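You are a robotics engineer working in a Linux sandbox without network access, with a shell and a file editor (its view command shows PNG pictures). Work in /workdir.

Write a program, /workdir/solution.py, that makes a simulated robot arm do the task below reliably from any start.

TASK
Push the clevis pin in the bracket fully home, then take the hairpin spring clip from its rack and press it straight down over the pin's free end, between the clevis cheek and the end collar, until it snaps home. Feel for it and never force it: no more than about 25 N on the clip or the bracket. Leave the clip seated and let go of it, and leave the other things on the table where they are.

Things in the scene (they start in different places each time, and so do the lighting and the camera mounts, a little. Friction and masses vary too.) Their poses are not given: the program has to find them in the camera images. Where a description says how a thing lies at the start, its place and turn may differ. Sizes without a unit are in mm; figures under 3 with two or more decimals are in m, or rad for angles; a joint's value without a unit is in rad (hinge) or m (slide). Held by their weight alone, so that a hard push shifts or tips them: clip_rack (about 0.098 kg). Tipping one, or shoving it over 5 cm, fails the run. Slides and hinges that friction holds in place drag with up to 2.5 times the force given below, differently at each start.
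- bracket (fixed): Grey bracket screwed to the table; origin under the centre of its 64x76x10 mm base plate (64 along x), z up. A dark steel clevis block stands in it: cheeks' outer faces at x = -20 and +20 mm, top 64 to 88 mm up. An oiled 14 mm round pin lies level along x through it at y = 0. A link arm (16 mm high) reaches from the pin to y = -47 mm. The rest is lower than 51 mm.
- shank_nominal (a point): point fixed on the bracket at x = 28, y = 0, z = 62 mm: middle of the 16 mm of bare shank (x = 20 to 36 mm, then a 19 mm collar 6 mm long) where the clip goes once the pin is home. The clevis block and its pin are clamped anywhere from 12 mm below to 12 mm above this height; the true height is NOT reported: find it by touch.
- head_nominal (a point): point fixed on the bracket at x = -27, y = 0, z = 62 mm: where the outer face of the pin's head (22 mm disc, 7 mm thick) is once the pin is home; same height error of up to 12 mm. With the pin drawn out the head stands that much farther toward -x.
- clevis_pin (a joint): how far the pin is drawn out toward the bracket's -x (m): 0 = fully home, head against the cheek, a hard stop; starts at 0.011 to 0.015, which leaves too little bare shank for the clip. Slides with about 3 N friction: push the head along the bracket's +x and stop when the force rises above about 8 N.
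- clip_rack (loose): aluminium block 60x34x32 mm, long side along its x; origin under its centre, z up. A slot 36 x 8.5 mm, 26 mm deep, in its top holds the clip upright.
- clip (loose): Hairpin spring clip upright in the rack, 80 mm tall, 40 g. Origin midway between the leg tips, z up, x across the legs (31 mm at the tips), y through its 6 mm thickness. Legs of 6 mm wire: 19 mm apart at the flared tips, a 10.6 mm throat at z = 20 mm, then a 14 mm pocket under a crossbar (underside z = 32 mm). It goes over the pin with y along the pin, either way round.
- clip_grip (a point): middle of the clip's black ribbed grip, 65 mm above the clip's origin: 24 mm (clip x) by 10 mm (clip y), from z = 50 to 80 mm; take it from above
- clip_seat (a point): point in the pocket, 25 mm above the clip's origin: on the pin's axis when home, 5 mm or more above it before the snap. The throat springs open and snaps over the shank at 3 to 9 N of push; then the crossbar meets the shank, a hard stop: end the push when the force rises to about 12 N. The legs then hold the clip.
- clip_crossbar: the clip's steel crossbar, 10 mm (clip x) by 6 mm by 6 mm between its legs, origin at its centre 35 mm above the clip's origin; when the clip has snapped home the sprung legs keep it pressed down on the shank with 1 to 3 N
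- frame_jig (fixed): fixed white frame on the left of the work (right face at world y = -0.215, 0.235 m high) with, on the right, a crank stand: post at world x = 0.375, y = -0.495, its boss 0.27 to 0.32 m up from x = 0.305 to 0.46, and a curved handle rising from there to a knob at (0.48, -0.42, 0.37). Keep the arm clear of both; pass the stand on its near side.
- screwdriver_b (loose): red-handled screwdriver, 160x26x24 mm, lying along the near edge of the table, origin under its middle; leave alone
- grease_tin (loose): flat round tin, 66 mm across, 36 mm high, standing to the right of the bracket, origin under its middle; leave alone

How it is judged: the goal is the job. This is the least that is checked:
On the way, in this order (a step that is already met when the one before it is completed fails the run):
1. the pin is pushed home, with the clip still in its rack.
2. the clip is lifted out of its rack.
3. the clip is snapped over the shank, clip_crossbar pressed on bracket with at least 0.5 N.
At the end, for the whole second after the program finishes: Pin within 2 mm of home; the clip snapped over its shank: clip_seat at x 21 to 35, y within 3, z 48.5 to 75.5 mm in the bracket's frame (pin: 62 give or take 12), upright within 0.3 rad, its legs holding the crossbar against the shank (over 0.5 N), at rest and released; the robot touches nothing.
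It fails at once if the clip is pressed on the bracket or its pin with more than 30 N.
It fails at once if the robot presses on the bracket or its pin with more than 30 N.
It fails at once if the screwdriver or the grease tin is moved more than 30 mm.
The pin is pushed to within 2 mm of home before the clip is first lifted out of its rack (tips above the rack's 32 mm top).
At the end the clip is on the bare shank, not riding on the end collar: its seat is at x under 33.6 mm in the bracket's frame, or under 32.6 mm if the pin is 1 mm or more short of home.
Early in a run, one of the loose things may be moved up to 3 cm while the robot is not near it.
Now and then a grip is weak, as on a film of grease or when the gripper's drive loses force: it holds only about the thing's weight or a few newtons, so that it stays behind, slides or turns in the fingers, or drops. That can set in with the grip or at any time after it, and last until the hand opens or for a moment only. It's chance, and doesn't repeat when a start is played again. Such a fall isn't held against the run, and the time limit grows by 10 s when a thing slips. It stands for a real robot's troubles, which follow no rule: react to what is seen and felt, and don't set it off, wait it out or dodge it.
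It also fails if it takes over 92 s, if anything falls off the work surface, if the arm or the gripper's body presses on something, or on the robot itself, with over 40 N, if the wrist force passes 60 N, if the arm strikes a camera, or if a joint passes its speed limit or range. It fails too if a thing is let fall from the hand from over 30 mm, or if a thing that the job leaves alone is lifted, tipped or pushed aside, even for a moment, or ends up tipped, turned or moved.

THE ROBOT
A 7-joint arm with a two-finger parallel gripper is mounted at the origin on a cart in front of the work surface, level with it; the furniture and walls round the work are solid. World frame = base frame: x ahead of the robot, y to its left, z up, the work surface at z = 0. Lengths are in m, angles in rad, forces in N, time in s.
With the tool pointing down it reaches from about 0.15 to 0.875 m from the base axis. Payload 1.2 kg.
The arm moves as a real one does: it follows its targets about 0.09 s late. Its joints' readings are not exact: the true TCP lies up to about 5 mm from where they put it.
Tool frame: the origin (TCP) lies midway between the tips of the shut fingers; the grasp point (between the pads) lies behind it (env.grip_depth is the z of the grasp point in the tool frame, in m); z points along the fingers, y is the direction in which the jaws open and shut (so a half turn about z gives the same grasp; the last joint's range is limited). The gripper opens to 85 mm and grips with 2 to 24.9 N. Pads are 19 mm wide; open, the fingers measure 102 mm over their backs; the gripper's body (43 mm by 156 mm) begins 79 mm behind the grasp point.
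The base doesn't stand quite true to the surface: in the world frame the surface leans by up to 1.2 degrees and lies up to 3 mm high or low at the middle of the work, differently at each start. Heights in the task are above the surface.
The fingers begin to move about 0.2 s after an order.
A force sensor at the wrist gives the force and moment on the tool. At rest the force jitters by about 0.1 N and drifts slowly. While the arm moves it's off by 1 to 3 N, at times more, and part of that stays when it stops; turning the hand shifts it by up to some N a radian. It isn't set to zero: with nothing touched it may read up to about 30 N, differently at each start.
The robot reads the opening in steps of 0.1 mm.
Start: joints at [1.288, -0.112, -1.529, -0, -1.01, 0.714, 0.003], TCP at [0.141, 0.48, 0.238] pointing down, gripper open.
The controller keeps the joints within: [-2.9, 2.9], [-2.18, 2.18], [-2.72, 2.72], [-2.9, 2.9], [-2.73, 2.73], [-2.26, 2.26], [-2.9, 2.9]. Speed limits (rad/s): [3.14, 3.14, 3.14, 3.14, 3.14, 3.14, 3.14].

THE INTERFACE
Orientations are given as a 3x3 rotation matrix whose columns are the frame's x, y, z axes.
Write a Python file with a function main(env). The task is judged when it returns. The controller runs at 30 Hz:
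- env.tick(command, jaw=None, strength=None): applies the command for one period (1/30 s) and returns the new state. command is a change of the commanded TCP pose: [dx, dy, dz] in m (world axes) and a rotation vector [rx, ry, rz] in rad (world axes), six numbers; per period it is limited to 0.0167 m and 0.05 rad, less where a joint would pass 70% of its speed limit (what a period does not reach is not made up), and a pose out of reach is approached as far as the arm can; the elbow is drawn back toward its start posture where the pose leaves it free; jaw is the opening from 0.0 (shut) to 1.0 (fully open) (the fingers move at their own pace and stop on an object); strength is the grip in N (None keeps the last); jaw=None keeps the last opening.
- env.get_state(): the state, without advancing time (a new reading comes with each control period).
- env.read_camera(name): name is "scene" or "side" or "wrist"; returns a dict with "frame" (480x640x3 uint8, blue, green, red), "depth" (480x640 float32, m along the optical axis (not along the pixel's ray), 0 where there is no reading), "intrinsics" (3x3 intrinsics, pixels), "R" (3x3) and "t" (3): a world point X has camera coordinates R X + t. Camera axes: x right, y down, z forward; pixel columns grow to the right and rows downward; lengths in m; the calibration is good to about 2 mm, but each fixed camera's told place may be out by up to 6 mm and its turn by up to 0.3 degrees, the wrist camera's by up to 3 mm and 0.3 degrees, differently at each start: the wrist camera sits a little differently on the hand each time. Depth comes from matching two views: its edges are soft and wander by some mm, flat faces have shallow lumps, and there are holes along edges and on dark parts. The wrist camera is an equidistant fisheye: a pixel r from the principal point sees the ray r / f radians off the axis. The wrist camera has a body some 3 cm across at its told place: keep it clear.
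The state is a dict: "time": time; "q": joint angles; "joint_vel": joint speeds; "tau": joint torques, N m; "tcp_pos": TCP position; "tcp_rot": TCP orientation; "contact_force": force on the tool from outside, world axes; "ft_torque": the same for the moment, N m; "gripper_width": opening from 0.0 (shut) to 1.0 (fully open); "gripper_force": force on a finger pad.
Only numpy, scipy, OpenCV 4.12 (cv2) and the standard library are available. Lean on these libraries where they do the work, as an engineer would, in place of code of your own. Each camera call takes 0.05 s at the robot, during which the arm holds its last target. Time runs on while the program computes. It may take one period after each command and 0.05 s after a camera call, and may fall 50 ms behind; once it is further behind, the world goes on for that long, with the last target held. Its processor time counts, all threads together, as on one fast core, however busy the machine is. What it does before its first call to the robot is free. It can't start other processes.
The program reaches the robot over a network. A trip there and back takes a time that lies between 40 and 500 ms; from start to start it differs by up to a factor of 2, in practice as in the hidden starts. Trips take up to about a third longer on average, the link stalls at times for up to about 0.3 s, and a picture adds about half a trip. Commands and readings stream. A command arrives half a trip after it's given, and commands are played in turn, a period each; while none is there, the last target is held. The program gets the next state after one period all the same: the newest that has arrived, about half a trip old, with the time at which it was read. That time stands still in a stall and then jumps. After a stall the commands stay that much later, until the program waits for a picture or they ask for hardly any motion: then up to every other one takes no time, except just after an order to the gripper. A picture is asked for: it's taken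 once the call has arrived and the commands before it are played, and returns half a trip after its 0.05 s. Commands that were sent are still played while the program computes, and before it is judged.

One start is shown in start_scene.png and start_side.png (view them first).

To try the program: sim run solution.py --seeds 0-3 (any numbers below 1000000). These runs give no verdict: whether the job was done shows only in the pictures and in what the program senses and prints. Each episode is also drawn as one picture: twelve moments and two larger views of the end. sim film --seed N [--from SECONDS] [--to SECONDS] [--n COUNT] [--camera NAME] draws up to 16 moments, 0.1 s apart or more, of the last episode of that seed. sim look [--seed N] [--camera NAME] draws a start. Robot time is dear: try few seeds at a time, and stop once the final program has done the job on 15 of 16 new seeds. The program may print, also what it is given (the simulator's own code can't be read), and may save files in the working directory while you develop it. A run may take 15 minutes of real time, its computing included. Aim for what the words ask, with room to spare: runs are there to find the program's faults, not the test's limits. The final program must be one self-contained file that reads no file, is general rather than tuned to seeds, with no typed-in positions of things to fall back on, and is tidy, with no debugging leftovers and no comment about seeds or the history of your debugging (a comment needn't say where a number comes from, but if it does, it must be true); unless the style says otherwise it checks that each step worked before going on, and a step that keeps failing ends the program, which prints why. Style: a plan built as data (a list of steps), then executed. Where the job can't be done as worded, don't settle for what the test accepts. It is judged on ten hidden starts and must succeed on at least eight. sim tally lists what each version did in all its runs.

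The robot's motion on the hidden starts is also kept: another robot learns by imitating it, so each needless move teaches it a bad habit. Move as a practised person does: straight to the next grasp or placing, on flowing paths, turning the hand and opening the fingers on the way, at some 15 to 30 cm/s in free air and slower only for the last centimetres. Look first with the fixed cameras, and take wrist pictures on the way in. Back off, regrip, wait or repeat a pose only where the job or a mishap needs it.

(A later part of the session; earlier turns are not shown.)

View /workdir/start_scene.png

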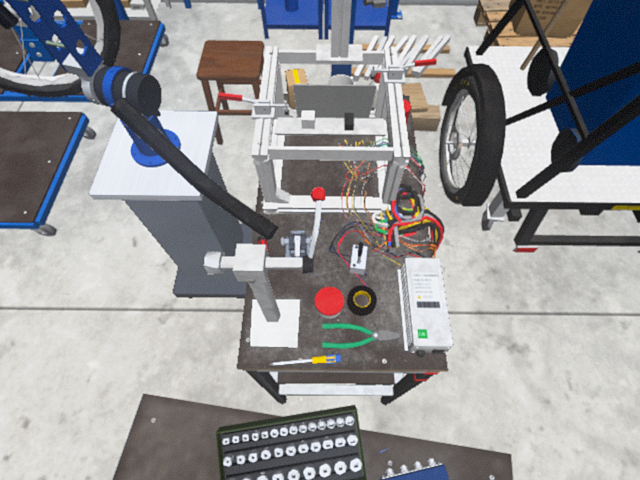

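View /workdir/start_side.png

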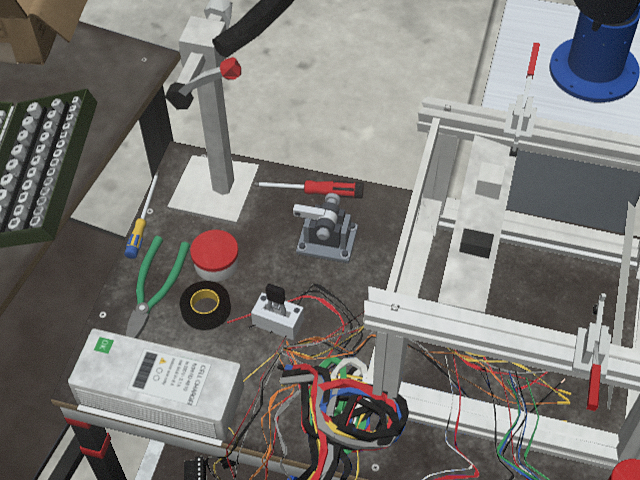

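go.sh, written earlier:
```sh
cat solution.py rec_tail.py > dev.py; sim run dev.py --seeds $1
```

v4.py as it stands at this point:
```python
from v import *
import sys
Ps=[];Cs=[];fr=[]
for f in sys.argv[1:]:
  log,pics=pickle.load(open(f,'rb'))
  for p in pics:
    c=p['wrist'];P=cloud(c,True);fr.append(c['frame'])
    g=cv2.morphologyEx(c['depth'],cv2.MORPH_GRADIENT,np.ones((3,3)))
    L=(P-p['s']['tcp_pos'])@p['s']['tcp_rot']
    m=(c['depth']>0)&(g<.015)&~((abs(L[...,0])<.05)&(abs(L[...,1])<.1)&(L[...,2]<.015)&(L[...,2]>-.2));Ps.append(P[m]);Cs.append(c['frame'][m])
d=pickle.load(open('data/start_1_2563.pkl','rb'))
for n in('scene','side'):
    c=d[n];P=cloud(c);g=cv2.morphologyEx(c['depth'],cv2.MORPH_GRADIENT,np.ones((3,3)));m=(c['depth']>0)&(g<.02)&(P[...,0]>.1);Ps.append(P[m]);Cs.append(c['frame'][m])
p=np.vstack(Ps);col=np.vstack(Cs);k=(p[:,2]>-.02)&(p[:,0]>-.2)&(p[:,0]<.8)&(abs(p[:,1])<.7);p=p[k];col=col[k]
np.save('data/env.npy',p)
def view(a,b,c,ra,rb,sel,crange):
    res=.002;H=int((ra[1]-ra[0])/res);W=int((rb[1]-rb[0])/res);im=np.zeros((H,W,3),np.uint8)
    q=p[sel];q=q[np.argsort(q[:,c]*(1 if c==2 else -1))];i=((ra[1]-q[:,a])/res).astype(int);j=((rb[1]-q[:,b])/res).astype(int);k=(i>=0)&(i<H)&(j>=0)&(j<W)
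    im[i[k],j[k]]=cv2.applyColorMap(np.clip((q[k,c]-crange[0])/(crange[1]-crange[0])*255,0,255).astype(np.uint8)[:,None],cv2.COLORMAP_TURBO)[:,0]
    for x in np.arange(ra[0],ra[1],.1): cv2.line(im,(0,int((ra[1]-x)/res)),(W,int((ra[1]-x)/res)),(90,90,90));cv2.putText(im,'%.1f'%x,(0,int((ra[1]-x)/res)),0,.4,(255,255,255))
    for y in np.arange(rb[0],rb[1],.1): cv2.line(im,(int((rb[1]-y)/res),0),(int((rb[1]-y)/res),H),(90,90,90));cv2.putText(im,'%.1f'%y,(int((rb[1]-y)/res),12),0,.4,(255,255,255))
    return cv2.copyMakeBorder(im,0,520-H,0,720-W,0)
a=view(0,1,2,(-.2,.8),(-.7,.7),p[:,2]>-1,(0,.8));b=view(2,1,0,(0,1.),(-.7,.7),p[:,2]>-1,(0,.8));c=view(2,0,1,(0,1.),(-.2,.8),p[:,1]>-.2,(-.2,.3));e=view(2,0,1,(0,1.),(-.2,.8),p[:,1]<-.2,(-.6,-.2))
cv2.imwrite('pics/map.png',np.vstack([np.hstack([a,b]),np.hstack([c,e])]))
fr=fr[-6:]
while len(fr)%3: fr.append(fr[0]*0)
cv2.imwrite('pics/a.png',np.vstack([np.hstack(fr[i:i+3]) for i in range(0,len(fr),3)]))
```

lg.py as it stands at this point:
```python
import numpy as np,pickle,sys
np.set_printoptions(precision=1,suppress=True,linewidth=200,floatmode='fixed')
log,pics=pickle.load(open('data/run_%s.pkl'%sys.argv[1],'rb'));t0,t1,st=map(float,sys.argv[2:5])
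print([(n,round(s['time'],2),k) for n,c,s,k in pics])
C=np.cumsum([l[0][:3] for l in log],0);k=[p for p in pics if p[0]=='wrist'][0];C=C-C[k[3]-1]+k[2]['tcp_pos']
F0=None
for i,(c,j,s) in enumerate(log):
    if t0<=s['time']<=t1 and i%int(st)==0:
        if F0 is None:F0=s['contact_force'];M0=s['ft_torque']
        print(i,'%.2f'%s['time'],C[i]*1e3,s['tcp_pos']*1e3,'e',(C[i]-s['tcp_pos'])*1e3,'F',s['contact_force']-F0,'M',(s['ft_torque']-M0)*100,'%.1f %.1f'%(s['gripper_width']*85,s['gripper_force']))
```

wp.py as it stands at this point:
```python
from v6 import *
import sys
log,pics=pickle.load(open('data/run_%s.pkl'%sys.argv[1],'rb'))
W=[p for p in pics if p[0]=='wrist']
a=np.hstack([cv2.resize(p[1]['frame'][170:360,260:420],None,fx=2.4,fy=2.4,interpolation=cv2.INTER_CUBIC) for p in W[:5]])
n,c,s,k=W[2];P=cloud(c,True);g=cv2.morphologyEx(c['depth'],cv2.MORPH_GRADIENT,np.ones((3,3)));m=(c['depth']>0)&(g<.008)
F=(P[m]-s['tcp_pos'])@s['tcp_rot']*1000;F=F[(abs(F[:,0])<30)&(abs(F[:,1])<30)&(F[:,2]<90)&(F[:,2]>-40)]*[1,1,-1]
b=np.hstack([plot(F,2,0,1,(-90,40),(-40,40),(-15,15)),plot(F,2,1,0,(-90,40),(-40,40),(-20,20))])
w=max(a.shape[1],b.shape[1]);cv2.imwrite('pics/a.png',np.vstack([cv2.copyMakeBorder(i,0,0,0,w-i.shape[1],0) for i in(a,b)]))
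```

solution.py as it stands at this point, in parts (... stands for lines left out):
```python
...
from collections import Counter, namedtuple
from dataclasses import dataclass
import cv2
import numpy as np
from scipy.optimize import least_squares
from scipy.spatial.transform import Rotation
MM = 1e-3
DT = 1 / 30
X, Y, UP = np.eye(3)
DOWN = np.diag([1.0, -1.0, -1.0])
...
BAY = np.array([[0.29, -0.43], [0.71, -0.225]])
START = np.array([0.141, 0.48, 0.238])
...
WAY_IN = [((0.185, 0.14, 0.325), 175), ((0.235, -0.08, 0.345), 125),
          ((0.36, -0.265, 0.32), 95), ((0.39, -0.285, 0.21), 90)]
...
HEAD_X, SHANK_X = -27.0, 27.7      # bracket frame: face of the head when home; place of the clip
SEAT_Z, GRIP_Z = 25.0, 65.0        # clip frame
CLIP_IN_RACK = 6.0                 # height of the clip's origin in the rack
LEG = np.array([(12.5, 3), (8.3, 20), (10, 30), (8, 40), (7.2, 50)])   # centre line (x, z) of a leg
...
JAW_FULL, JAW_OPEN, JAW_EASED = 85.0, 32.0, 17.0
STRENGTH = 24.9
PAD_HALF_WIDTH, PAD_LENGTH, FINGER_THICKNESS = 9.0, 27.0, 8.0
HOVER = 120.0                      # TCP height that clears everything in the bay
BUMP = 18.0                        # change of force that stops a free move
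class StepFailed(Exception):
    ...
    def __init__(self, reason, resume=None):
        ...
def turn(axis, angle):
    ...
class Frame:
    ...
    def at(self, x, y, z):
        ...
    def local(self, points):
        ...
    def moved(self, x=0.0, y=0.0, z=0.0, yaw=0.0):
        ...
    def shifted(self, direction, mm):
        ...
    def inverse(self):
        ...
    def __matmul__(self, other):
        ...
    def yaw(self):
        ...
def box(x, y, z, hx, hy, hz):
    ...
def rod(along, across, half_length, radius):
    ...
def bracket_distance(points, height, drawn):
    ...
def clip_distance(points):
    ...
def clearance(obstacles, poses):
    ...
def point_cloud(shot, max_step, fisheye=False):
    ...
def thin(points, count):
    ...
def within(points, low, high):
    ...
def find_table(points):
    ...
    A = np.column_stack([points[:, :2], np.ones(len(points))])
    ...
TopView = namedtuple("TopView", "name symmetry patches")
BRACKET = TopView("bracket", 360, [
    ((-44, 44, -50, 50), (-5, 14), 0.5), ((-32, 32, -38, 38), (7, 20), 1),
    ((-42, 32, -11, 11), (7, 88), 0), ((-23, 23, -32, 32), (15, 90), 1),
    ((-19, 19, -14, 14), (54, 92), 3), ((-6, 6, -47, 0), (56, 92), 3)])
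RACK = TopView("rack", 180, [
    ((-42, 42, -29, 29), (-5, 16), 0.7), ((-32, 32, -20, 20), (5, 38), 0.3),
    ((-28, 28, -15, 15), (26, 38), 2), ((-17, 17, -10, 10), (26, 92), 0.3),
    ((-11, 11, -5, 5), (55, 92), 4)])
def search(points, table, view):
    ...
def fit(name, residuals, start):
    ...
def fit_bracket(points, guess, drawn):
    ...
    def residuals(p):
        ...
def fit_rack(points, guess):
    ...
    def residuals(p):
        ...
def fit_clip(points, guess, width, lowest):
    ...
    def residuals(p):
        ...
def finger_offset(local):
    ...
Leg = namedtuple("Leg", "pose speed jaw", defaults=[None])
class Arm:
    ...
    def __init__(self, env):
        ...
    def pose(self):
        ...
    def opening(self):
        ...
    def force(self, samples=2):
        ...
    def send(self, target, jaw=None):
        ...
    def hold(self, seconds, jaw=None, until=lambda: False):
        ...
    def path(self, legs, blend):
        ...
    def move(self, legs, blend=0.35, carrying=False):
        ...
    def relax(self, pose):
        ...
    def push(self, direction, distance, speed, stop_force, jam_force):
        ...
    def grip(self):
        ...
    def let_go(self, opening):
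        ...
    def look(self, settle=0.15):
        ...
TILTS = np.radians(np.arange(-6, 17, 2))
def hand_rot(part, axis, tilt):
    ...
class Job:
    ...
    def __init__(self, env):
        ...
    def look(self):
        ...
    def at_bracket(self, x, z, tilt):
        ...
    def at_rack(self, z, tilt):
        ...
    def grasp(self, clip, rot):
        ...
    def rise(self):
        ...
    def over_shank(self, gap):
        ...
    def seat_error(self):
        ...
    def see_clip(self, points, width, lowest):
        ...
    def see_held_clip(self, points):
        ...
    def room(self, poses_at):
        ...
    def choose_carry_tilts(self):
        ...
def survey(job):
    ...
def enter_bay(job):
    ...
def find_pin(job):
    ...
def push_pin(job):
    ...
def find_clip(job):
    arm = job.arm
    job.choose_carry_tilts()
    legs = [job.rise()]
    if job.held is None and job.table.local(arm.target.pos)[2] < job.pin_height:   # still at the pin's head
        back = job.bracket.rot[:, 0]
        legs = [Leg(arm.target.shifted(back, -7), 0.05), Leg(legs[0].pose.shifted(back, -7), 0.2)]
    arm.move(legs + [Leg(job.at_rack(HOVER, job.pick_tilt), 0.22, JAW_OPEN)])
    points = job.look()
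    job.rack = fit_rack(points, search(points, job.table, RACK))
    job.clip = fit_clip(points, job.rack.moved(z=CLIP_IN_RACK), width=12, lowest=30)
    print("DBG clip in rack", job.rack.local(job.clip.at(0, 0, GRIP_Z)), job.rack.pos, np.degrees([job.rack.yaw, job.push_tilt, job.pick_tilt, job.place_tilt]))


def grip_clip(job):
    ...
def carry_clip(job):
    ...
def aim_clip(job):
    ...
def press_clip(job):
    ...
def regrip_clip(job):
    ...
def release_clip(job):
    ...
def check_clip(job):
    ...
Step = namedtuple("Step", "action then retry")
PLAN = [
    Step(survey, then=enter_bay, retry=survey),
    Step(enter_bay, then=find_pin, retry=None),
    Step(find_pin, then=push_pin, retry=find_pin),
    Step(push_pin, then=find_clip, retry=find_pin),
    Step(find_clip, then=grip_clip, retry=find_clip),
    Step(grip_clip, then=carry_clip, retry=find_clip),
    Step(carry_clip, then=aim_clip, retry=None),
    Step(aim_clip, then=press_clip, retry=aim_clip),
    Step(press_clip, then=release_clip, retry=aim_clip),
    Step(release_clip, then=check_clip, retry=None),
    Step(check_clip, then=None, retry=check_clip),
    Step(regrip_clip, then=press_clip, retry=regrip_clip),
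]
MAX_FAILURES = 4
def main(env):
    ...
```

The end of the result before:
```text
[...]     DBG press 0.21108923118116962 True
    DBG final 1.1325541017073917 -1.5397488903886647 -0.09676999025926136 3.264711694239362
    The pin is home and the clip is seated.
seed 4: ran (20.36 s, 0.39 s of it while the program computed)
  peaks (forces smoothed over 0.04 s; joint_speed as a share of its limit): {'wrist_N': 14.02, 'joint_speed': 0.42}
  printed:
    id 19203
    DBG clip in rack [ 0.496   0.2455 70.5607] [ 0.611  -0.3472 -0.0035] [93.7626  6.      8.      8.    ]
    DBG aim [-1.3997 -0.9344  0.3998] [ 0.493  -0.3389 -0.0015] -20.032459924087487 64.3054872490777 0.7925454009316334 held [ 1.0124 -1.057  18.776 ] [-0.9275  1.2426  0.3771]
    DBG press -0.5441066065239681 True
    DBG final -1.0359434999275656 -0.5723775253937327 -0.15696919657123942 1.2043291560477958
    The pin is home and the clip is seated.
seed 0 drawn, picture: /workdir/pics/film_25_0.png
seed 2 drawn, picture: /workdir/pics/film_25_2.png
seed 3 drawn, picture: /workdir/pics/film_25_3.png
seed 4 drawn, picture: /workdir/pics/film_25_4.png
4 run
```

```bash
cd /workdir; cat > summ.py <<'E'
from solution import *
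import pickle,sys
ims=[]
env=np.load('data/env.npy');crank=env[(env[:,2]>.2)&(env[:,0]>.25)&(env[:,1]>-.12)&(env[:,1]<.16)]
for k in sys.argv[1:]:
    log,pics=pickle.load(open('data/run_%s.pkl'%k,'rb'))
    ob=within(np.vstack([point_cloud(p[1],.02) for p in pics[:2]]),[.15,-.56,.14],[.72,-.12,.6]);ob=np.vstack([thin(ob,6000),thin(crank,3000)])
    S=[l[2] for l in log][::3];c=np.array([clearance(ob,[Frame(s['tcp_pos'],s['tcp_rot'])]) for s in S]);T=np.array([s['time'] for s in S])
    fi=[]
    for s in S:
        x,y,z=Frame(s['tcp_pos'],s['tcp_rot']).local(ob).T;fi.append(box(x,y,z+45,10,13+s['gripper_width']*42,45).min())
    print(k,'entry %.0f fingers %.0f work %.0f at %.1f'%(c[T<4.5].min(),min(fi),c[T>4.5].min(),T[T>4.5][c[T>4.5].argmin()]), 'q4 %.2f'%max(abs(s['q'][3]) for s in S))
    ims.append(cv2.resize(pics[-1][1]['frame'][160:340,260:420],None,fx=2,fy=2,interpolation=cv2.INTER_CUBIC));cv2.putText(ims[-1],k,(5,20),0,.6,(0,255,255))
while len(ims)%4: ims.append(ims[0]*0)
cv2.imwrite('pics/a.png',np.vstack([np.hstack(ims[i:i+4]) for i in range(0,len(ims),4)]))
E
python3 summ.py 8483 631 7777 19203; python3 lg.py 19203 9 20 3
```

View /workdir/pics/a.png

View /workdir/pics/film_25_0.png

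```text
8483 entry 49 fingers 44 work 6 at 13.5 q4 0.20
631 entry 48 fingers 54 work 22 at 16.6 q4 0.12
7777 entry 44 fingers 53 work 30 at 10.6 q4 0.18
19203 entry 87 fingers 53 work 23 at 18.2 q4 0.15
[('side', 0.29, 0), ('scene', 0.72, 0), ('wrist', 6.01, 142), ('wrist', 10.93, 273), ('wrist', 14.56, 366), ('wrist', 18.88, 480)]
228 9.01 [ 460.9 -326.6   58.2] [ 461.7 -327.0   53.3] e [-0.8  0.4  4.9] F [0.0 0.0 0.0] M [0.0 0.0 0.0] 0.5 6.4
231 9.10 [ 457.8 -325.5   61.6] [ 462.0 -326.9   53.5] e [-4.2  1.5  8.1] F [ 5.8 -3.7 -3.7] M [-53.1 -99.2  12.9] 0.5 2.9
234 9.21 [ 456.2 -324.9   74.3] [ 462.3 -327.0   56.1] e [-6.2  2.1 18.2] F [ 8.3 -3.4 -2.8] M [ -57.1 -142.4   17.8] 0.5 1.6
237 9.31 [ 456.0 -324.8   93.5] [ 462.5 -326.9   56.9] e [-6.4  2.1 36.6] F [ 9.1 -3.9 -3.2] M [ -63.0 -153.8   17.5] 0.5 1.2
240 9.41 [ 459.0 -325.3  110.8] [ 462.5 -326.8   59.6] e [-3.4  1.5 51.2] F [11.6 -4.2 -3.0] M [ -76.6 -195.1   24.4] 0.5 0.0
243 9.51 [ 471.8 -327.5  119.4] [ 460.4 -326.1   67.5] e [11.5 -1.4 51.9] F [12.1 -5.3 -3.0] M [ -79.5 -199.2   25.0] 0.5 0.0
246 9.59 [ 492.4 -331.0  121.2] [ 454.6 -323.1   78.5] e [37.8 -8.0 42.7] F [10.1 -4.2 -2.4] M [ -72.3 -187.5   24.6] 0.5 0.0
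249 9.71 [ 514.0 -334.8  121.9] [ 457.2 -324.9  102.0] e [56.8 -9.8 19.8] F [11.1 -4.5 -0.7] M [ -76.2 -193.0   24.2] 0.5 0.0
252 9.81 [ 535.7 -338.5  122.6] [ 465.4 -327.3  117.6] e [ 70.3 -11.2   5.0] F [11.0 -5.1 -1.5] M [ -76.9 -189.8   23.7] 1.9 0.0
255 9.91 [ 557.4 -342.2  123.3] [ 483.0 -330.5  123.9] e [ 74.4 -11.8  -0.6] F [10.1 -4.9 -1.6] M [ -76.6 -192.3   24.5] 12.5 0.0
258 10.00 [ 579.0 -345.9  124.0] [ 501.8 -333.4  124.7] e [ 77.2 -12.5  -0.7] F [11.1 -5.2 -1.5] M [ -76.3 -191.8   24.6] 24.2 0.0
261 10.11 [ 599.9 -349.5  124.7] [ 524.9 -337.4  125.2] e [ 75.0 -12.2  -0.5] F [10.3 -4.5 -3.2] M [ -76.8 -191.1   25.5] 31.1 0.0
264 10.21 [ 613.8 -351.9  125.1] [ 546.3 -341.4  125.9] e [ 67.5 -10.5  -0.8] F [11.8 -3.0 -2.1] M [ -76.5 -189.5   26.4] 31.9 0.0
267 10.31 [ 617.5 -352.6  125.3] [ 567.9 -345.1  126.7] e [49.6 -7.4 -1.4] F [11.2 -4.6 -3.0] M [ -76.1 -188.4   27.3] 32.0 0.0
270 10.41 [ 617.6 -352.6  125.3] [ 589.4 -348.9  127.4] e [28.2 -3.7 -2.2] F [10.5 -3.6 -3.5] M [ -75.6 -187.1   28.4] 32.0 0.0
273 11.03 [ 617.6 -352.6  125.2] [ 616.5 -353.8  125.1] e [1.1 1.2 0.0] F [10.9 -4.5 -2.1] M [ -80.0 -184.3   30.5] 32.0 0.0
276 11.12 [ 617.1 -352.2  122.4] [ 616.8 -353.4  124.9] e [ 0.2  1.1 -2.5] F [10.9 -4.2 -2.3] M [ -77.6 -185.2   30.7] 32.0 0.0
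279 11.22 [ 615.4 -351.2  113.3] [ 616.9 -353.4  124.7] e [ -1.5   2.2 -11.4] F [10.8 -4.1 -2.3] M [ -76.3 -185.8   30.9] 32.0 0.0
282 11.36 [ 613.3 -349.9  101.7] [ 616.8 -353.6  124.7] e [ -3.5   3.7 -23.0] F [10.8 -4.0 -2.4] M [ -75.5 -185.6   30.6] 32.0 0.0
285 11.45 [ 612.1 -349.1   90.7] [ 616.8 -353.6  124.2] e [ -4.7   4.5 -33.5] F [11.3 -3.4 -2.3] M [ -75.0 -186.6   31.1] 32.0 0.0
288 11.56 [ 611.9 -349.0   80.5] [ 616.5 -354.0  120.1] e [ -4.6   5.0 -39.6] F [10.6 -4.1 -2.2] M [ -77.4 -186.3   30.0] 32.0 0.0
291 11.63 [ 611.9 -349.0   70.5] [ 616.4 -353.6  114.2] e [ -4.4   4.6 -43.6] F [11.3 -4.9 -2.9] M [ -76.8 -188.6   28.4] 32.0 0.0
294 11.75 [ 611.9 -349.0   61.5] [ 614.9 -352.0  101.2] e [ -3.0   3.0 -39.7] F [11.6 -3.6 -2.8] M [ -74.9 -189.0   26.4] 32.0 0.0
297 11.83 [ 611.9 -349.0   57.2] [ 614.5 -351.1   91.9] e [ -2.5   2.1 -34.7] F [10.6 -4.4 -2.5] M [ -74.9 -190.0   25.6] 32.0 0.0
300 11.94 [ 611.9 -349.0   56.7] [ 614.0 -350.7   80.3] e [ -2.1   1.7 -23.6] F [11.2 -4.7 -1.4] M [ -74.7 -191.0   26.2] 32.0 0.0
303 12.06 [ 611.9 -349.0   56.7] [ 612.5 -350.7   67.4] e [ -0.5   1.7 -10.7] F [10.6 -4.7 -2.5] M [ -78.0 -189.9   26.0] 32.0 0.0
306 12.15 [ 611.9 -349.0   56.7] [ 611.8 -349.8   59.5] e [ 0.2  0.8 -2.8] F [11.0 -4.4 -2.6] M [ -74.2 -190.5   26.6] 32.0 0.0
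309 12.25 [ 611.9 -349.0   56.7] [ 611.6 -349.4   56.4] e [0.3 0.4 0.3] F [11.3 -4.0 -2.8] M [ -74.9 -190.4   26.4] 32.0 0.0
312 12.37 [ 611.9 -349.0   56.7] [ 612.2 -349.3   56.4] e [-0.2  0.3  0.3] F [11.4 -4.5 -2.1] M [ -75.8 -191.6   26.5] 32.0 0.0
315 12.45 [ 611.9 -349.0   56.7] [ 612.3 -349.1   56.4] e [-0.4  0.2  0.3] F [11.3 -4.4 -2.3] M [ -76.2 -190.5   26.5] 31.5 0.0
318 12.54 [ 611.9 -349.0   56.7] [ 612.3 -349.0   56.4] e [-0.4  0.0  0.4] F [11.2 -4.4 -2.4] M [ -75.9 -190.7   26.9] 22.9 0.0
321 12.66 [ 611.9 -349.0   56.7] [ 612.4 -349.0   56.4] e [-0.5  0.0  0.3] F [11.2 -4.3 -2.2] M [ -76.0 -189.4   26.1] 9.9 24.9
324 12.76 [ 611.9 -349.0   57.8] [ 612.4 -349.0   56.4] e [-0.4  0.0  1.4] F [11.3 -4.2 -2.2] M [ -75.8 -191.8   25.8] 9.9 24.9
327 12.83 [ 612.1 -349.0   63.8] [ 612.3 -349.0   56.4] e [-0.3 -0.0  7.4] F [11.4 -4.4 -2.2] M [ -77.2 -192.7   26.2] 9.9 24.9
330 12.96 [ 612.3 -349.0   74.7] [ 612.2 -348.9   56.4] e [ 0.0 -0.1 18.4] F [11.2 -4.4 -2.0] M [ -77.7 -193.7   26.3] 9.9 24.9
333 13.03 [ 612.0 -349.1   87.5] [ 612.2 -348.9   56.3] e [-0.2 -0.2 31.2] F [11.3 -4.4 -1.8] M [ -78.4 -195.2   26.8] 9.9 24.9
336 13.16 [ 609.4 -349.1  104.2] [ 611.7 -348.7   56.5] e [-2.3 -0.4 47.7] F [12.3 -4.8 -3.2] M [ -78.5 -201.9   27.2] 9.9 24.9
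339 13.25 [ 604.2 -349.0  124.3] [ 607.1 -346.8   60.2] e [-2.8 -2.2 64.1] F [10.2 -3.7 -3.7] M [ -73.2 -182.6   25.9] 9.9 24.9
342 13.36 [ 594.8 -348.9  139.9] [ 609.4 -348.0   74.7] e [-14.5  -0.9  65.2] F [10.2 -3.7 -3.1] M [ -74.4 -189.8   27.2] 9.9 24.9
345 13.44 [ 578.3 -348.7  145.2] [ 610.2 -348.4   88.2] e [-31.9  -0.2  57.0] F [12.1 -4.1 -2.2] M [ -76.6 -193.5   26.4] 9.9 24.9
348 13.56 [ 558.4 -348.4  145.5] [ 607.2 -347.2  109.6] e [-48.8  -1.2  35.9] F [11.2 -4.1 -3.6] M [ -73.9 -190.2   26.4] 9.9 24.9
351 13.66 [ 539.1 -348.2  145.1] [ 602.6 -347.0  130.6] e [-63.5  -1.2  14.5] F [10.8 -4.0 -2.1] M [ -75.5 -193.6   27.2] 9.9 24.9
354 13.74 [ 526.7 -348.1  141.7] [ 595.2 -346.5  143.9] e [-68.5  -1.7  -2.2] F [10.8 -4.9 -2.3] M [ -75.2 -191.8   26.5] 10.0 3.8
357 13.86 [ 523.4 -348.2  137.1] [ 578.1 -346.1  150.9] e [-54.7  -2.1 -13.9] F [12.6 -5.0 -3.0] M [ -74.5 -196.2   24.9] 9.9 24.9
360 13.96 [ 523.3 -348.2  135.6] [ 555.2 -345.8  150.3] e [-31.9  -2.4 -14.8] F [10.5 -4.3 -2.5] M [ -71.3 -191.6   23.5] 9.9 24.9
363 14.06 [ 523.3 -348.2  135.5] [ 537.1 -348.2  149.1] e [-13.8  -0.0 -13.6] F [11.4 -3.3 -3.0] M [ -72.6 -192.9   20.7] 9.9 24.9
366 14.68 [ 523.3 -348.2  135.5] [ 523.5 -348.3  136.6] e [-0.2  0.1 -1.1] F [11.6 -4.5 -2.7] M [ -74.6 -197.9   22.8] 9.9 24.9
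369 14.78 [ 522.9 -348.4  133.9] [ 523.4 -348.2  136.4] e [-0.5 -0.2 -2.5] F [11.6 -4.8 -2.6] M [ -74.8 -198.2   23.2] 9.9 24.9
372 14.87 [ 521.4 -349.2  129.0] [ 523.3 -348.2  136.1] e [-1.9 -0.9 -7.2] F [11.7 -4.6 -2.7] M [ -74.7 -198.5   23.6] 9.9 24.9
375 14.98 [ 520.2 -349.8  124.4] [ 523.2 -348.2  135.6] e [ -3.1  -1.6 -11.1] F [11.6 -4.7 -2.7] M [ -75.3 -198.6   23.5] 9.9 24.9
378 15.08 [ 519.8 -350.0  123.3] [ 523.3 -348.2  135.1] e [ -3.5  -1.8 -11.8] F [11.5 -4.8 -2.7] M [ -75.2 -197.8   23.1] 9.9 24.9
381 15.18 [ 519.8 -350.0  121.8] [ 523.1 -348.3  132.8] e [ -3.3  -1.7 -11.0] F [11.5 -4.7 -3.0] M [ -75.2 -198.8   23.4] 9.9 24.9
384 15.28 [ 519.7 -350.0  119.6] [ 521.4 -348.7  127.4] e [-1.7 -1.3 -7.8] F [11.6 -5.0 -2.6] M [ -74.4 -198.3   23.6] 9.9 24.9
387 15.39 [ 519.7 -350.0  117.4] [ 519.6 -349.3  122.9] e [ 0.1 -0.7 -5.6] F [11.7 -4.9 -2.8] M [ -74.8 -197.1   23.0] 9.9 24.9
390 15.48 [ 519.6 -350.0  115.2] [ 519.7 -349.7  122.2] e [-0.1 -0.3 -7.0] F [11.2 -4.6 -2.5] M [ -75.5 -197.6   22.4] 9.9 24.9
393 15.59 [ 519.6 -350.0  113.0] [ 520.0 -349.9  120.7] e [-0.3 -0.1 -7.7] F [11.6 -4.6 -2.6] M [ -75.4 -198.0   23.5] 9.9 24.9
396 15.69 [ 519.6 -350.0  110.8] [ 519.7 -349.9  118.4] e [-0.2 -0.2 -7.6] F [11.1 -4.7 -2.5] M [ -75.1 -197.7   23.1] 9.9 24.9
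399 15.79 [ 519.5 -350.1  108.6] [ 519.6 -349.9  116.2] e [-0.1 -0.1 -7.6] F [11.3 -4.7 -2.6] M [ -75.1 -197.6   23.6] 9.9 24.9
402 15.89 [ 519.5 -350.1  106.4] [ 519.6 -349.9  114.0] e [-0.1 -0.1 -7.6] F [11.5 -5.0 -2.6] M [ -74.9 -197.8   23.5] 9.9 24.9
405 15.98 [ 519.4 -350.1  104.2] [ 519.5 -350.0  112.0] e [-0.1 -0.0 -7.8] F [11.2 -5.0 -2.9] M [ -79.3 -196.0   23.6] 9.9 24.9
408 16.09 [ 519.4 -350.1  102.0] [ 519.5 -350.3  109.8] e [-0.1  0.2 -7.8] F [11.3 -5.0 -2.2] M [ -81.5 -194.9   22.8] 9.9 24.9
411 16.19 [ 519.3 -350.1   99.8] [ 519.9 -350.5  108.2] e [-0.5  0.4 -8.4] F [10.9 -4.7 -0.8] M [ -81.8 -192.7   22.6] 9.9 24.9
414 16.27 [ 519.3 -350.1   97.6] [ 520.2 -350.6  107.2] e [-0.9  0.5 -9.6] F [11.2 -4.7  0.3] M [ -82.6 -191.9   23.1] 9.9 24.9
417 16.36 [ 519.2 -350.1   95.6] [ 520.5 -350.8  106.1] e [ -1.3   0.7 -10.5] F [11.2 -4.5  1.6] M [ -83.1 -191.6   22.7] 9.9 24.9
420 16.47 [ 519.2 -350.1   94.1] [ 520.9 -350.9  103.7] e [-1.7  0.8 -9.6] F [11.2 -4.8  0.7] M [ -83.5 -196.1   23.2] 9.9 24.9
423 16.59 [ 519.2 -350.1   93.2] [ 519.0 -350.2   98.0] e [ 0.2  0.1 -4.8] F [11.7 -5.6  0.9] M [ -88.4 -191.1   23.2] 9.9 24.9
426 16.69 [ 519.2 -350.1   92.4] [ 518.9 -350.2   97.9] e [ 0.3  0.1 -5.5] F [11.0 -4.5  3.8] M [ -84.8 -176.9   20.9] 9.9 24.9
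429 16.79 [ 519.2 -350.1   91.6] [ 519.3 -350.4   97.8] e [-0.1  0.3 -6.2] F [10.3 -3.8  6.6] M [ -79.5 -164.9   19.0] 9.9 24.9
432 16.90 [ 519.2 -350.1   92.1] [ 519.8 -350.6   97.7] e [-0.6  0.5 -5.7] F [10.1 -3.5  8.4] M [ -75.4 -157.6   18.8] 9.9 24.9
435 16.99 [ 519.3 -350.1   98.3] [ 520.3 -350.8   97.7] e [-1.0  0.8  0.6] F [10.1 -3.4  9.0] M [ -76.2 -157.3   18.9] 9.9 24.9
438 17.09 [ 519.3 -350.1   98.3] [ 520.9 -351.0   97.6] e [-1.6  0.9  0.7] F [10.2 -3.3  9.9] M [ -79.0 -156.5   17.9] 9.9 24.9
441 17.19 [ 519.3 -350.1   98.3] [ 521.0 -351.1   97.6] e [-1.7  1.0  0.7] F [ 9.8 -3.2 11.3] M [ -77.6 -148.9   17.7] 9.9 24.9
444 17.27 [ 519.3 -350.1   98.3] [ 521.3 -351.2   97.6] e [-2.0  1.1  0.7] F [10.2 -3.7 10.7] M [ -84.9 -159.3   19.3] 9.9 24.9
447 17.39 [ 519.3 -350.1   98.3] [ 521.3 -351.2   97.8] e [-2.0  1.1  0.5] F [11.6 -4.2  6.2] M [ -88.6 -192.8   22.6] 9.9 24.9
450 17.49 [ 519.3 -350.1   98.3] [ 521.3 -351.2   97.7] e [-2.0  1.1  0.6] F [11.6 -4.3  6.3] M [ -91.7 -191.5   23.3] 9.9 24.9
453 17.59 [ 519.3 -350.1   98.3] [ 518.2 -349.3   95.7] e [ 1.1 -0.8  2.6] F [11.7 -4.3 -2.7] M [ -75.1 -201.2   24.0] 16.1 0.1
456 17.69 [ 519.3 -350.1   98.4] [ 518.7 -349.9   95.8] e [ 0.6 -0.2  2.6] F [11.9 -4.6 -2.5] M [ -76.3 -199.3   23.5] 27.8 0.0
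459 17.77 [ 519.3 -350.1  101.0] [ 518.8 -349.9   95.7] e [ 0.5 -0.1  5.3] F [12.0 -4.6 -2.5] M [ -75.9 -198.8   23.1] 31.3 0.0
462 17.89 [ 519.5 -350.0  110.3] [ 517.6 -349.2   95.7] e [ 1.9 -0.8 14.7] F [11.3 -4.1 -2.6] M [ -74.1 -196.8   22.6] 31.9 0.0
465 17.99 [ 519.8 -349.9  124.0] [ 517.9 -349.4   95.7] e [ 1.8 -0.5 28.3] F [11.8 -4.5 -2.8] M [ -75.9 -199.0   23.2] 32.0 0.0
468 18.08 [ 520.0 -349.9  137.0] [ 517.8 -349.4   95.7] e [ 2.2 -0.4 41.3] F [11.8 -4.9 -2.5] M [ -76.6 -198.8   23.2] 32.0 0.0
471 18.19 [ 520.1 -349.8  144.7] [ 516.7 -348.8   99.1] e [ 3.5 -1.0 45.5] F [11.3 -4.9 -3.4] M [ -74.8 -196.9   22.9] 32.0 0.0
474 18.28 [ 520.2 -349.8  146.3] [ 517.6 -349.4  110.0] e [ 2.6 -0.5 36.2] F [11.3 -4.7 -4.1] M [ -75.9 -198.6   23.5] 32.0 0.0
477 18.38 [ 520.2 -349.8  146.3] [ 519.0 -350.3  125.9] e [ 1.2  0.5 20.4] F [11.1 -5.0 -3.0] M [ -75.9 -198.5   23.5] 32.0 0.0
```

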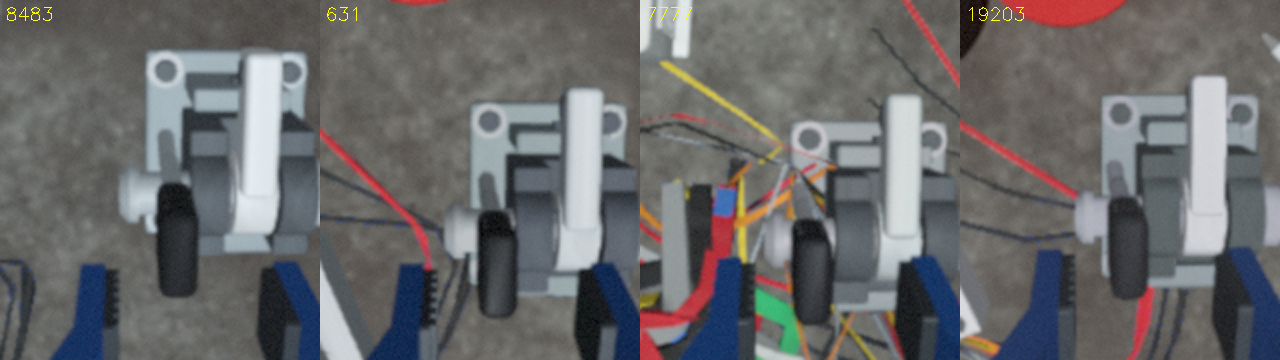

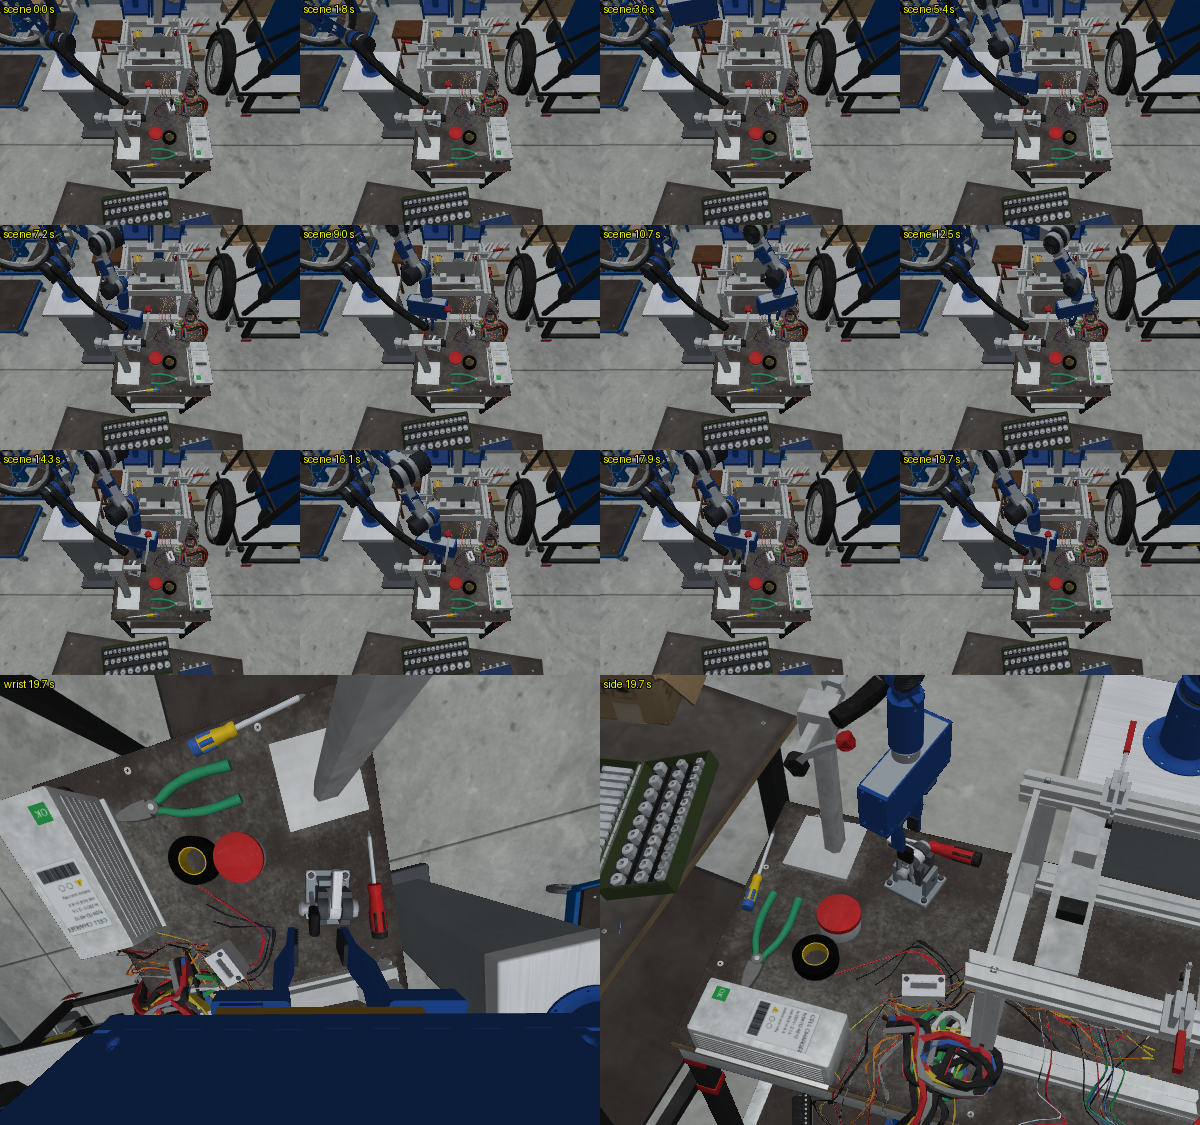

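```bash
cd /workdir; sed -i 's/shifted(back, -7)/shifted(back, -10)/g; s/shifted(back, -10), 0.05)/shifted(back, -10), 0.06)/' solution.py; sh go.sh 5-12 | tee out.txt | grep -v drawn; python3 summ.py $(grep ' id ' out.txt | awk '{print $2}')
```

View /workdir/pics/a.png

```text
seed 5: ran (19.65 s, 0.26 s of it while the program computed)
  peaks (forces smoothed over 0.04 s; joint_speed as a share of its limit): {'wrist_N': 15.73, 'joint_speed': 0.42}
  printed:
    id 3935
    DBG clip in rack [-0.4692  1.1325 70.8859] [ 0.5148 -0.3113 -0.0049] [87.5271 14.      4.      4.    ]
    DBG aim [-1.5358  0.4492  0.5174] [ 0.3691 -0.3076 -0.0044] 5.100710746145284 70.90653149531359 -0.15550921929647316 held [-0.4838  1.393  25.7291] [-1.1474  0.5075  0.5344]
    DBG press -0.548300569017762 True
    DBG final 0.16651597532954554 -0.2931875229995331 0.10961698340381076 0.5050466101842714
    The pin is home and the clip is seated.
seed 6: ran (19.28 s, 0.25 s of it while the program computed)
  peaks (forces smoothed over 0.04 s; joint_speed as a share of its limit): {'wrist_N': 13.64, 'joint_speed': 0.42}
  printed:
    id 8808
    DBG clip in rack [ 0.3082  0.6255 70.7599] [ 0.4869 -0.2931 -0.0013] [110.8582   2.       0.       0.    ]
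    DBG aim [-1.3155 -0.7843  0.3725] [ 0.5839 -0.3071 -0.0028] 4.4209695270961955 52.983098032805025 0.19065611449104156 held [ 2.6825 -1.6849 24.4827] [ 0.5466 -1.0016 -2.893 ]
    DBG press 0.35638318725061424 True
    DBG final -0.4784646863726607 -0.9359629709587673 -0.017093061905633533 2.291442384138539
    The pin is home and the clip is seated.
seed 7: ran (19.66 s, 0.33 s of it while the program computed)
  peaks (forces smoothed over 0.04 s; joint_speed as a share of its limit): {'wrist_N': 13.13, 'joint_speed': 0.42}
  printed:
    id 4607
    DBG clip in rack [ 0.1943  0.0222 70.7932] [ 0.6076 -0.3261 -0.0024] [111.9813   8.      10.      10.    ]
    DBG aim [-1.4069 -0.6774  0.38  ] [ 0.4593 -0.3402 -0.0035] 4.2142020749543105 72.71386599715733 -0.7097585737701964 held [-0.1503  1.7724 25.2811] [ 0.7538  1.9437 -1.4892]
    DBG press -0.3821869887954712 True
    DBG final -0.880285253722306 -1.0649545549808295 0.06447008483085881 1.1755423907337124
    The pin is home and the clip is seated.
seed 8: ran (19.49 s, 0.42 s of it while the program computed)
  peaks (forces smoothed over 0.04 s; joint_speed as a share of its limit): {'wrist_N': 13.79, 'joint_speed': 0.42}
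  printed:
    id 266
    DBG clip in rack [-0.0766 -0.6697 70.6545] [ 0.5293 -0.2743 -0.0045] [109.142   4.      0.      0.   ]
    DBG aim [-1.6023  0.0391  0.7629] [ 0.4324 -0.295  -0.0033] 6.972921527077024 62.93202704182605 0.1443052423733749 held [ 0.3349 -0.6985 25.5717] [ 1.3564  2.1515 -1.5428]
    DBG press -0.17236192719361654 True
    DBG final -2.596674181616116 -0.9680554464024499 0.01743593087768147 1.4672426211332668
    The pin is home and the clip is seated.
seed 9: ran (19.19 s, 0.35 s of it while the program computed)
  peaks (forces smoothed over 0.04 s; joint_speed as a share of its limit): {'wrist_N': 12.69, 'joint_speed': 0.42}
  printed:
    id 8670
    DBG clip in rack [-0.6476 -0.0959 70.6829] [ 0.5711 -0.3063 -0.0061] [100.597   4.      6.      6.   ]
    DBG aim [-1.4278 -0.8617  0.4507] [ 0.44   -0.3324 -0.0036] -3.688521085873467 69.40812182666981 0.3608922844690884 held [ 1.2885  1.0768 24.9526] [ 0.2289 -0.0752 -2.193 ]
    DBG press 0.33847374302396105 True
    DBG final 1.2411496010543104 -0.9684592593854963 -0.10616155694901863 1.0758116938721436
    The pin is home and the clip is seated.
seed 10: ran (20.01 s, 0.35 s of it while the program computed)
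  peaks (forces smoothed over 0.04 s; joint_speed as a share of its limit): {'wrist_N': 13.42, 'joint_speed': 0.42}
  printed:
    id 5430
    DBG clip in rack [ 0.6406 -0.0214 70.6788] [ 0.5552 -0.2856 -0.0033] [111.9908  12.       4.       4.    ]
    DBG aim [-1.1486  0.2513  0.5157] [ 0.4255 -0.3689 -0.0018] -17.72520316044753 61.97473059373578 0.7813653076083892 held [-2.5481  1.4547 26.7193] [1.4127 2.7755 0.0402]
    DBG press -1.852662563107831 True
    DBG final 0.8112319583635994 -1.3476926242428156 0.04352096901242675 4.1386165194613636
    The pin is home and the clip is seated.
seed 11: ran (20.16 s, 0.38 s of it while the program computed)
  peaks (forces smoothed over 0.04 s; joint_speed as a share of its limit): {'wrist_N': 13.69, 'joint_speed': 0.42}
  printed:
    id 12916
    DBG clip in rack [-0.9619 -0.0576 70.6855] [ 0.5751 -0.3406 -0.0063] [80.391 10.     8.     8.   ]
    DBG aim [-0.8874 -0.2735  0.7716] [ 0.4399 -0.3436 -0.0067] -0.8429482876479615 51.0832098497331 -0.07508480614740731 held [ 0.4555  1.1364 25.1627] [ 2.9308  0.2016 -0.2181]
    DBG press -0.27069182258471614 True
    DBG final 0.8920553554085124 -1.5712104349269245 0.05881915626403611 3.132914554367527
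    The pin is home and the clip is seated.
seed 12: ran (19.7 s, 0.32 s of it while the program computed)
  peaks (forces smoothed over 0.04 s; joint_speed as a share of its limit): {'wrist_N': 13.22, 'joint_speed': 0.42}
  printed:
    id 6463
    DBG clip in rack [-0.2133  0.6094 70.3724] [ 0.6002 -0.2766 -0.0016] [71.4607  8.      4.      4.    ]
    DBG aim [-0.5642  0.0452  0.2452] [ 0.4439 -0.3351 -0.0027] 4.425666548548581 59.4275956518835 -0.5696096713293826 held [ 1.7063  1.3623 25.5449] [-0.5581  1.5899 -3.282 ]
    DBG press -0.3105627195496403 True
    DBG final -0.7231851283147464 -0.7910167303818797 -0.08189510006098999 1.1476230211863763
    The pin is home and the clip is seated.
8 run
3935 entry 74 fingers 44 work 19 at 8.3 q4 0.20
8808 entry 79 fingers 54 work 27 at 7.1 q4 0.04
4607 entry 60 fingers 52 work 24 at 6.6 q4 0.13
266 entry 66 fingers 47 work 24 at 12.9 q4 0.07
8670 entry 41 fingers 54 work 26 at 6.6 q4 0.11
5430 entry 48 fingers 51 work 13 at 17.5 q4 0.21
12916 entry 70 fingers 53 work 28 at 17.0 q4 0.17
6463 entry 70 fingers 46 work 19 at 11.3 q4 0.12
```

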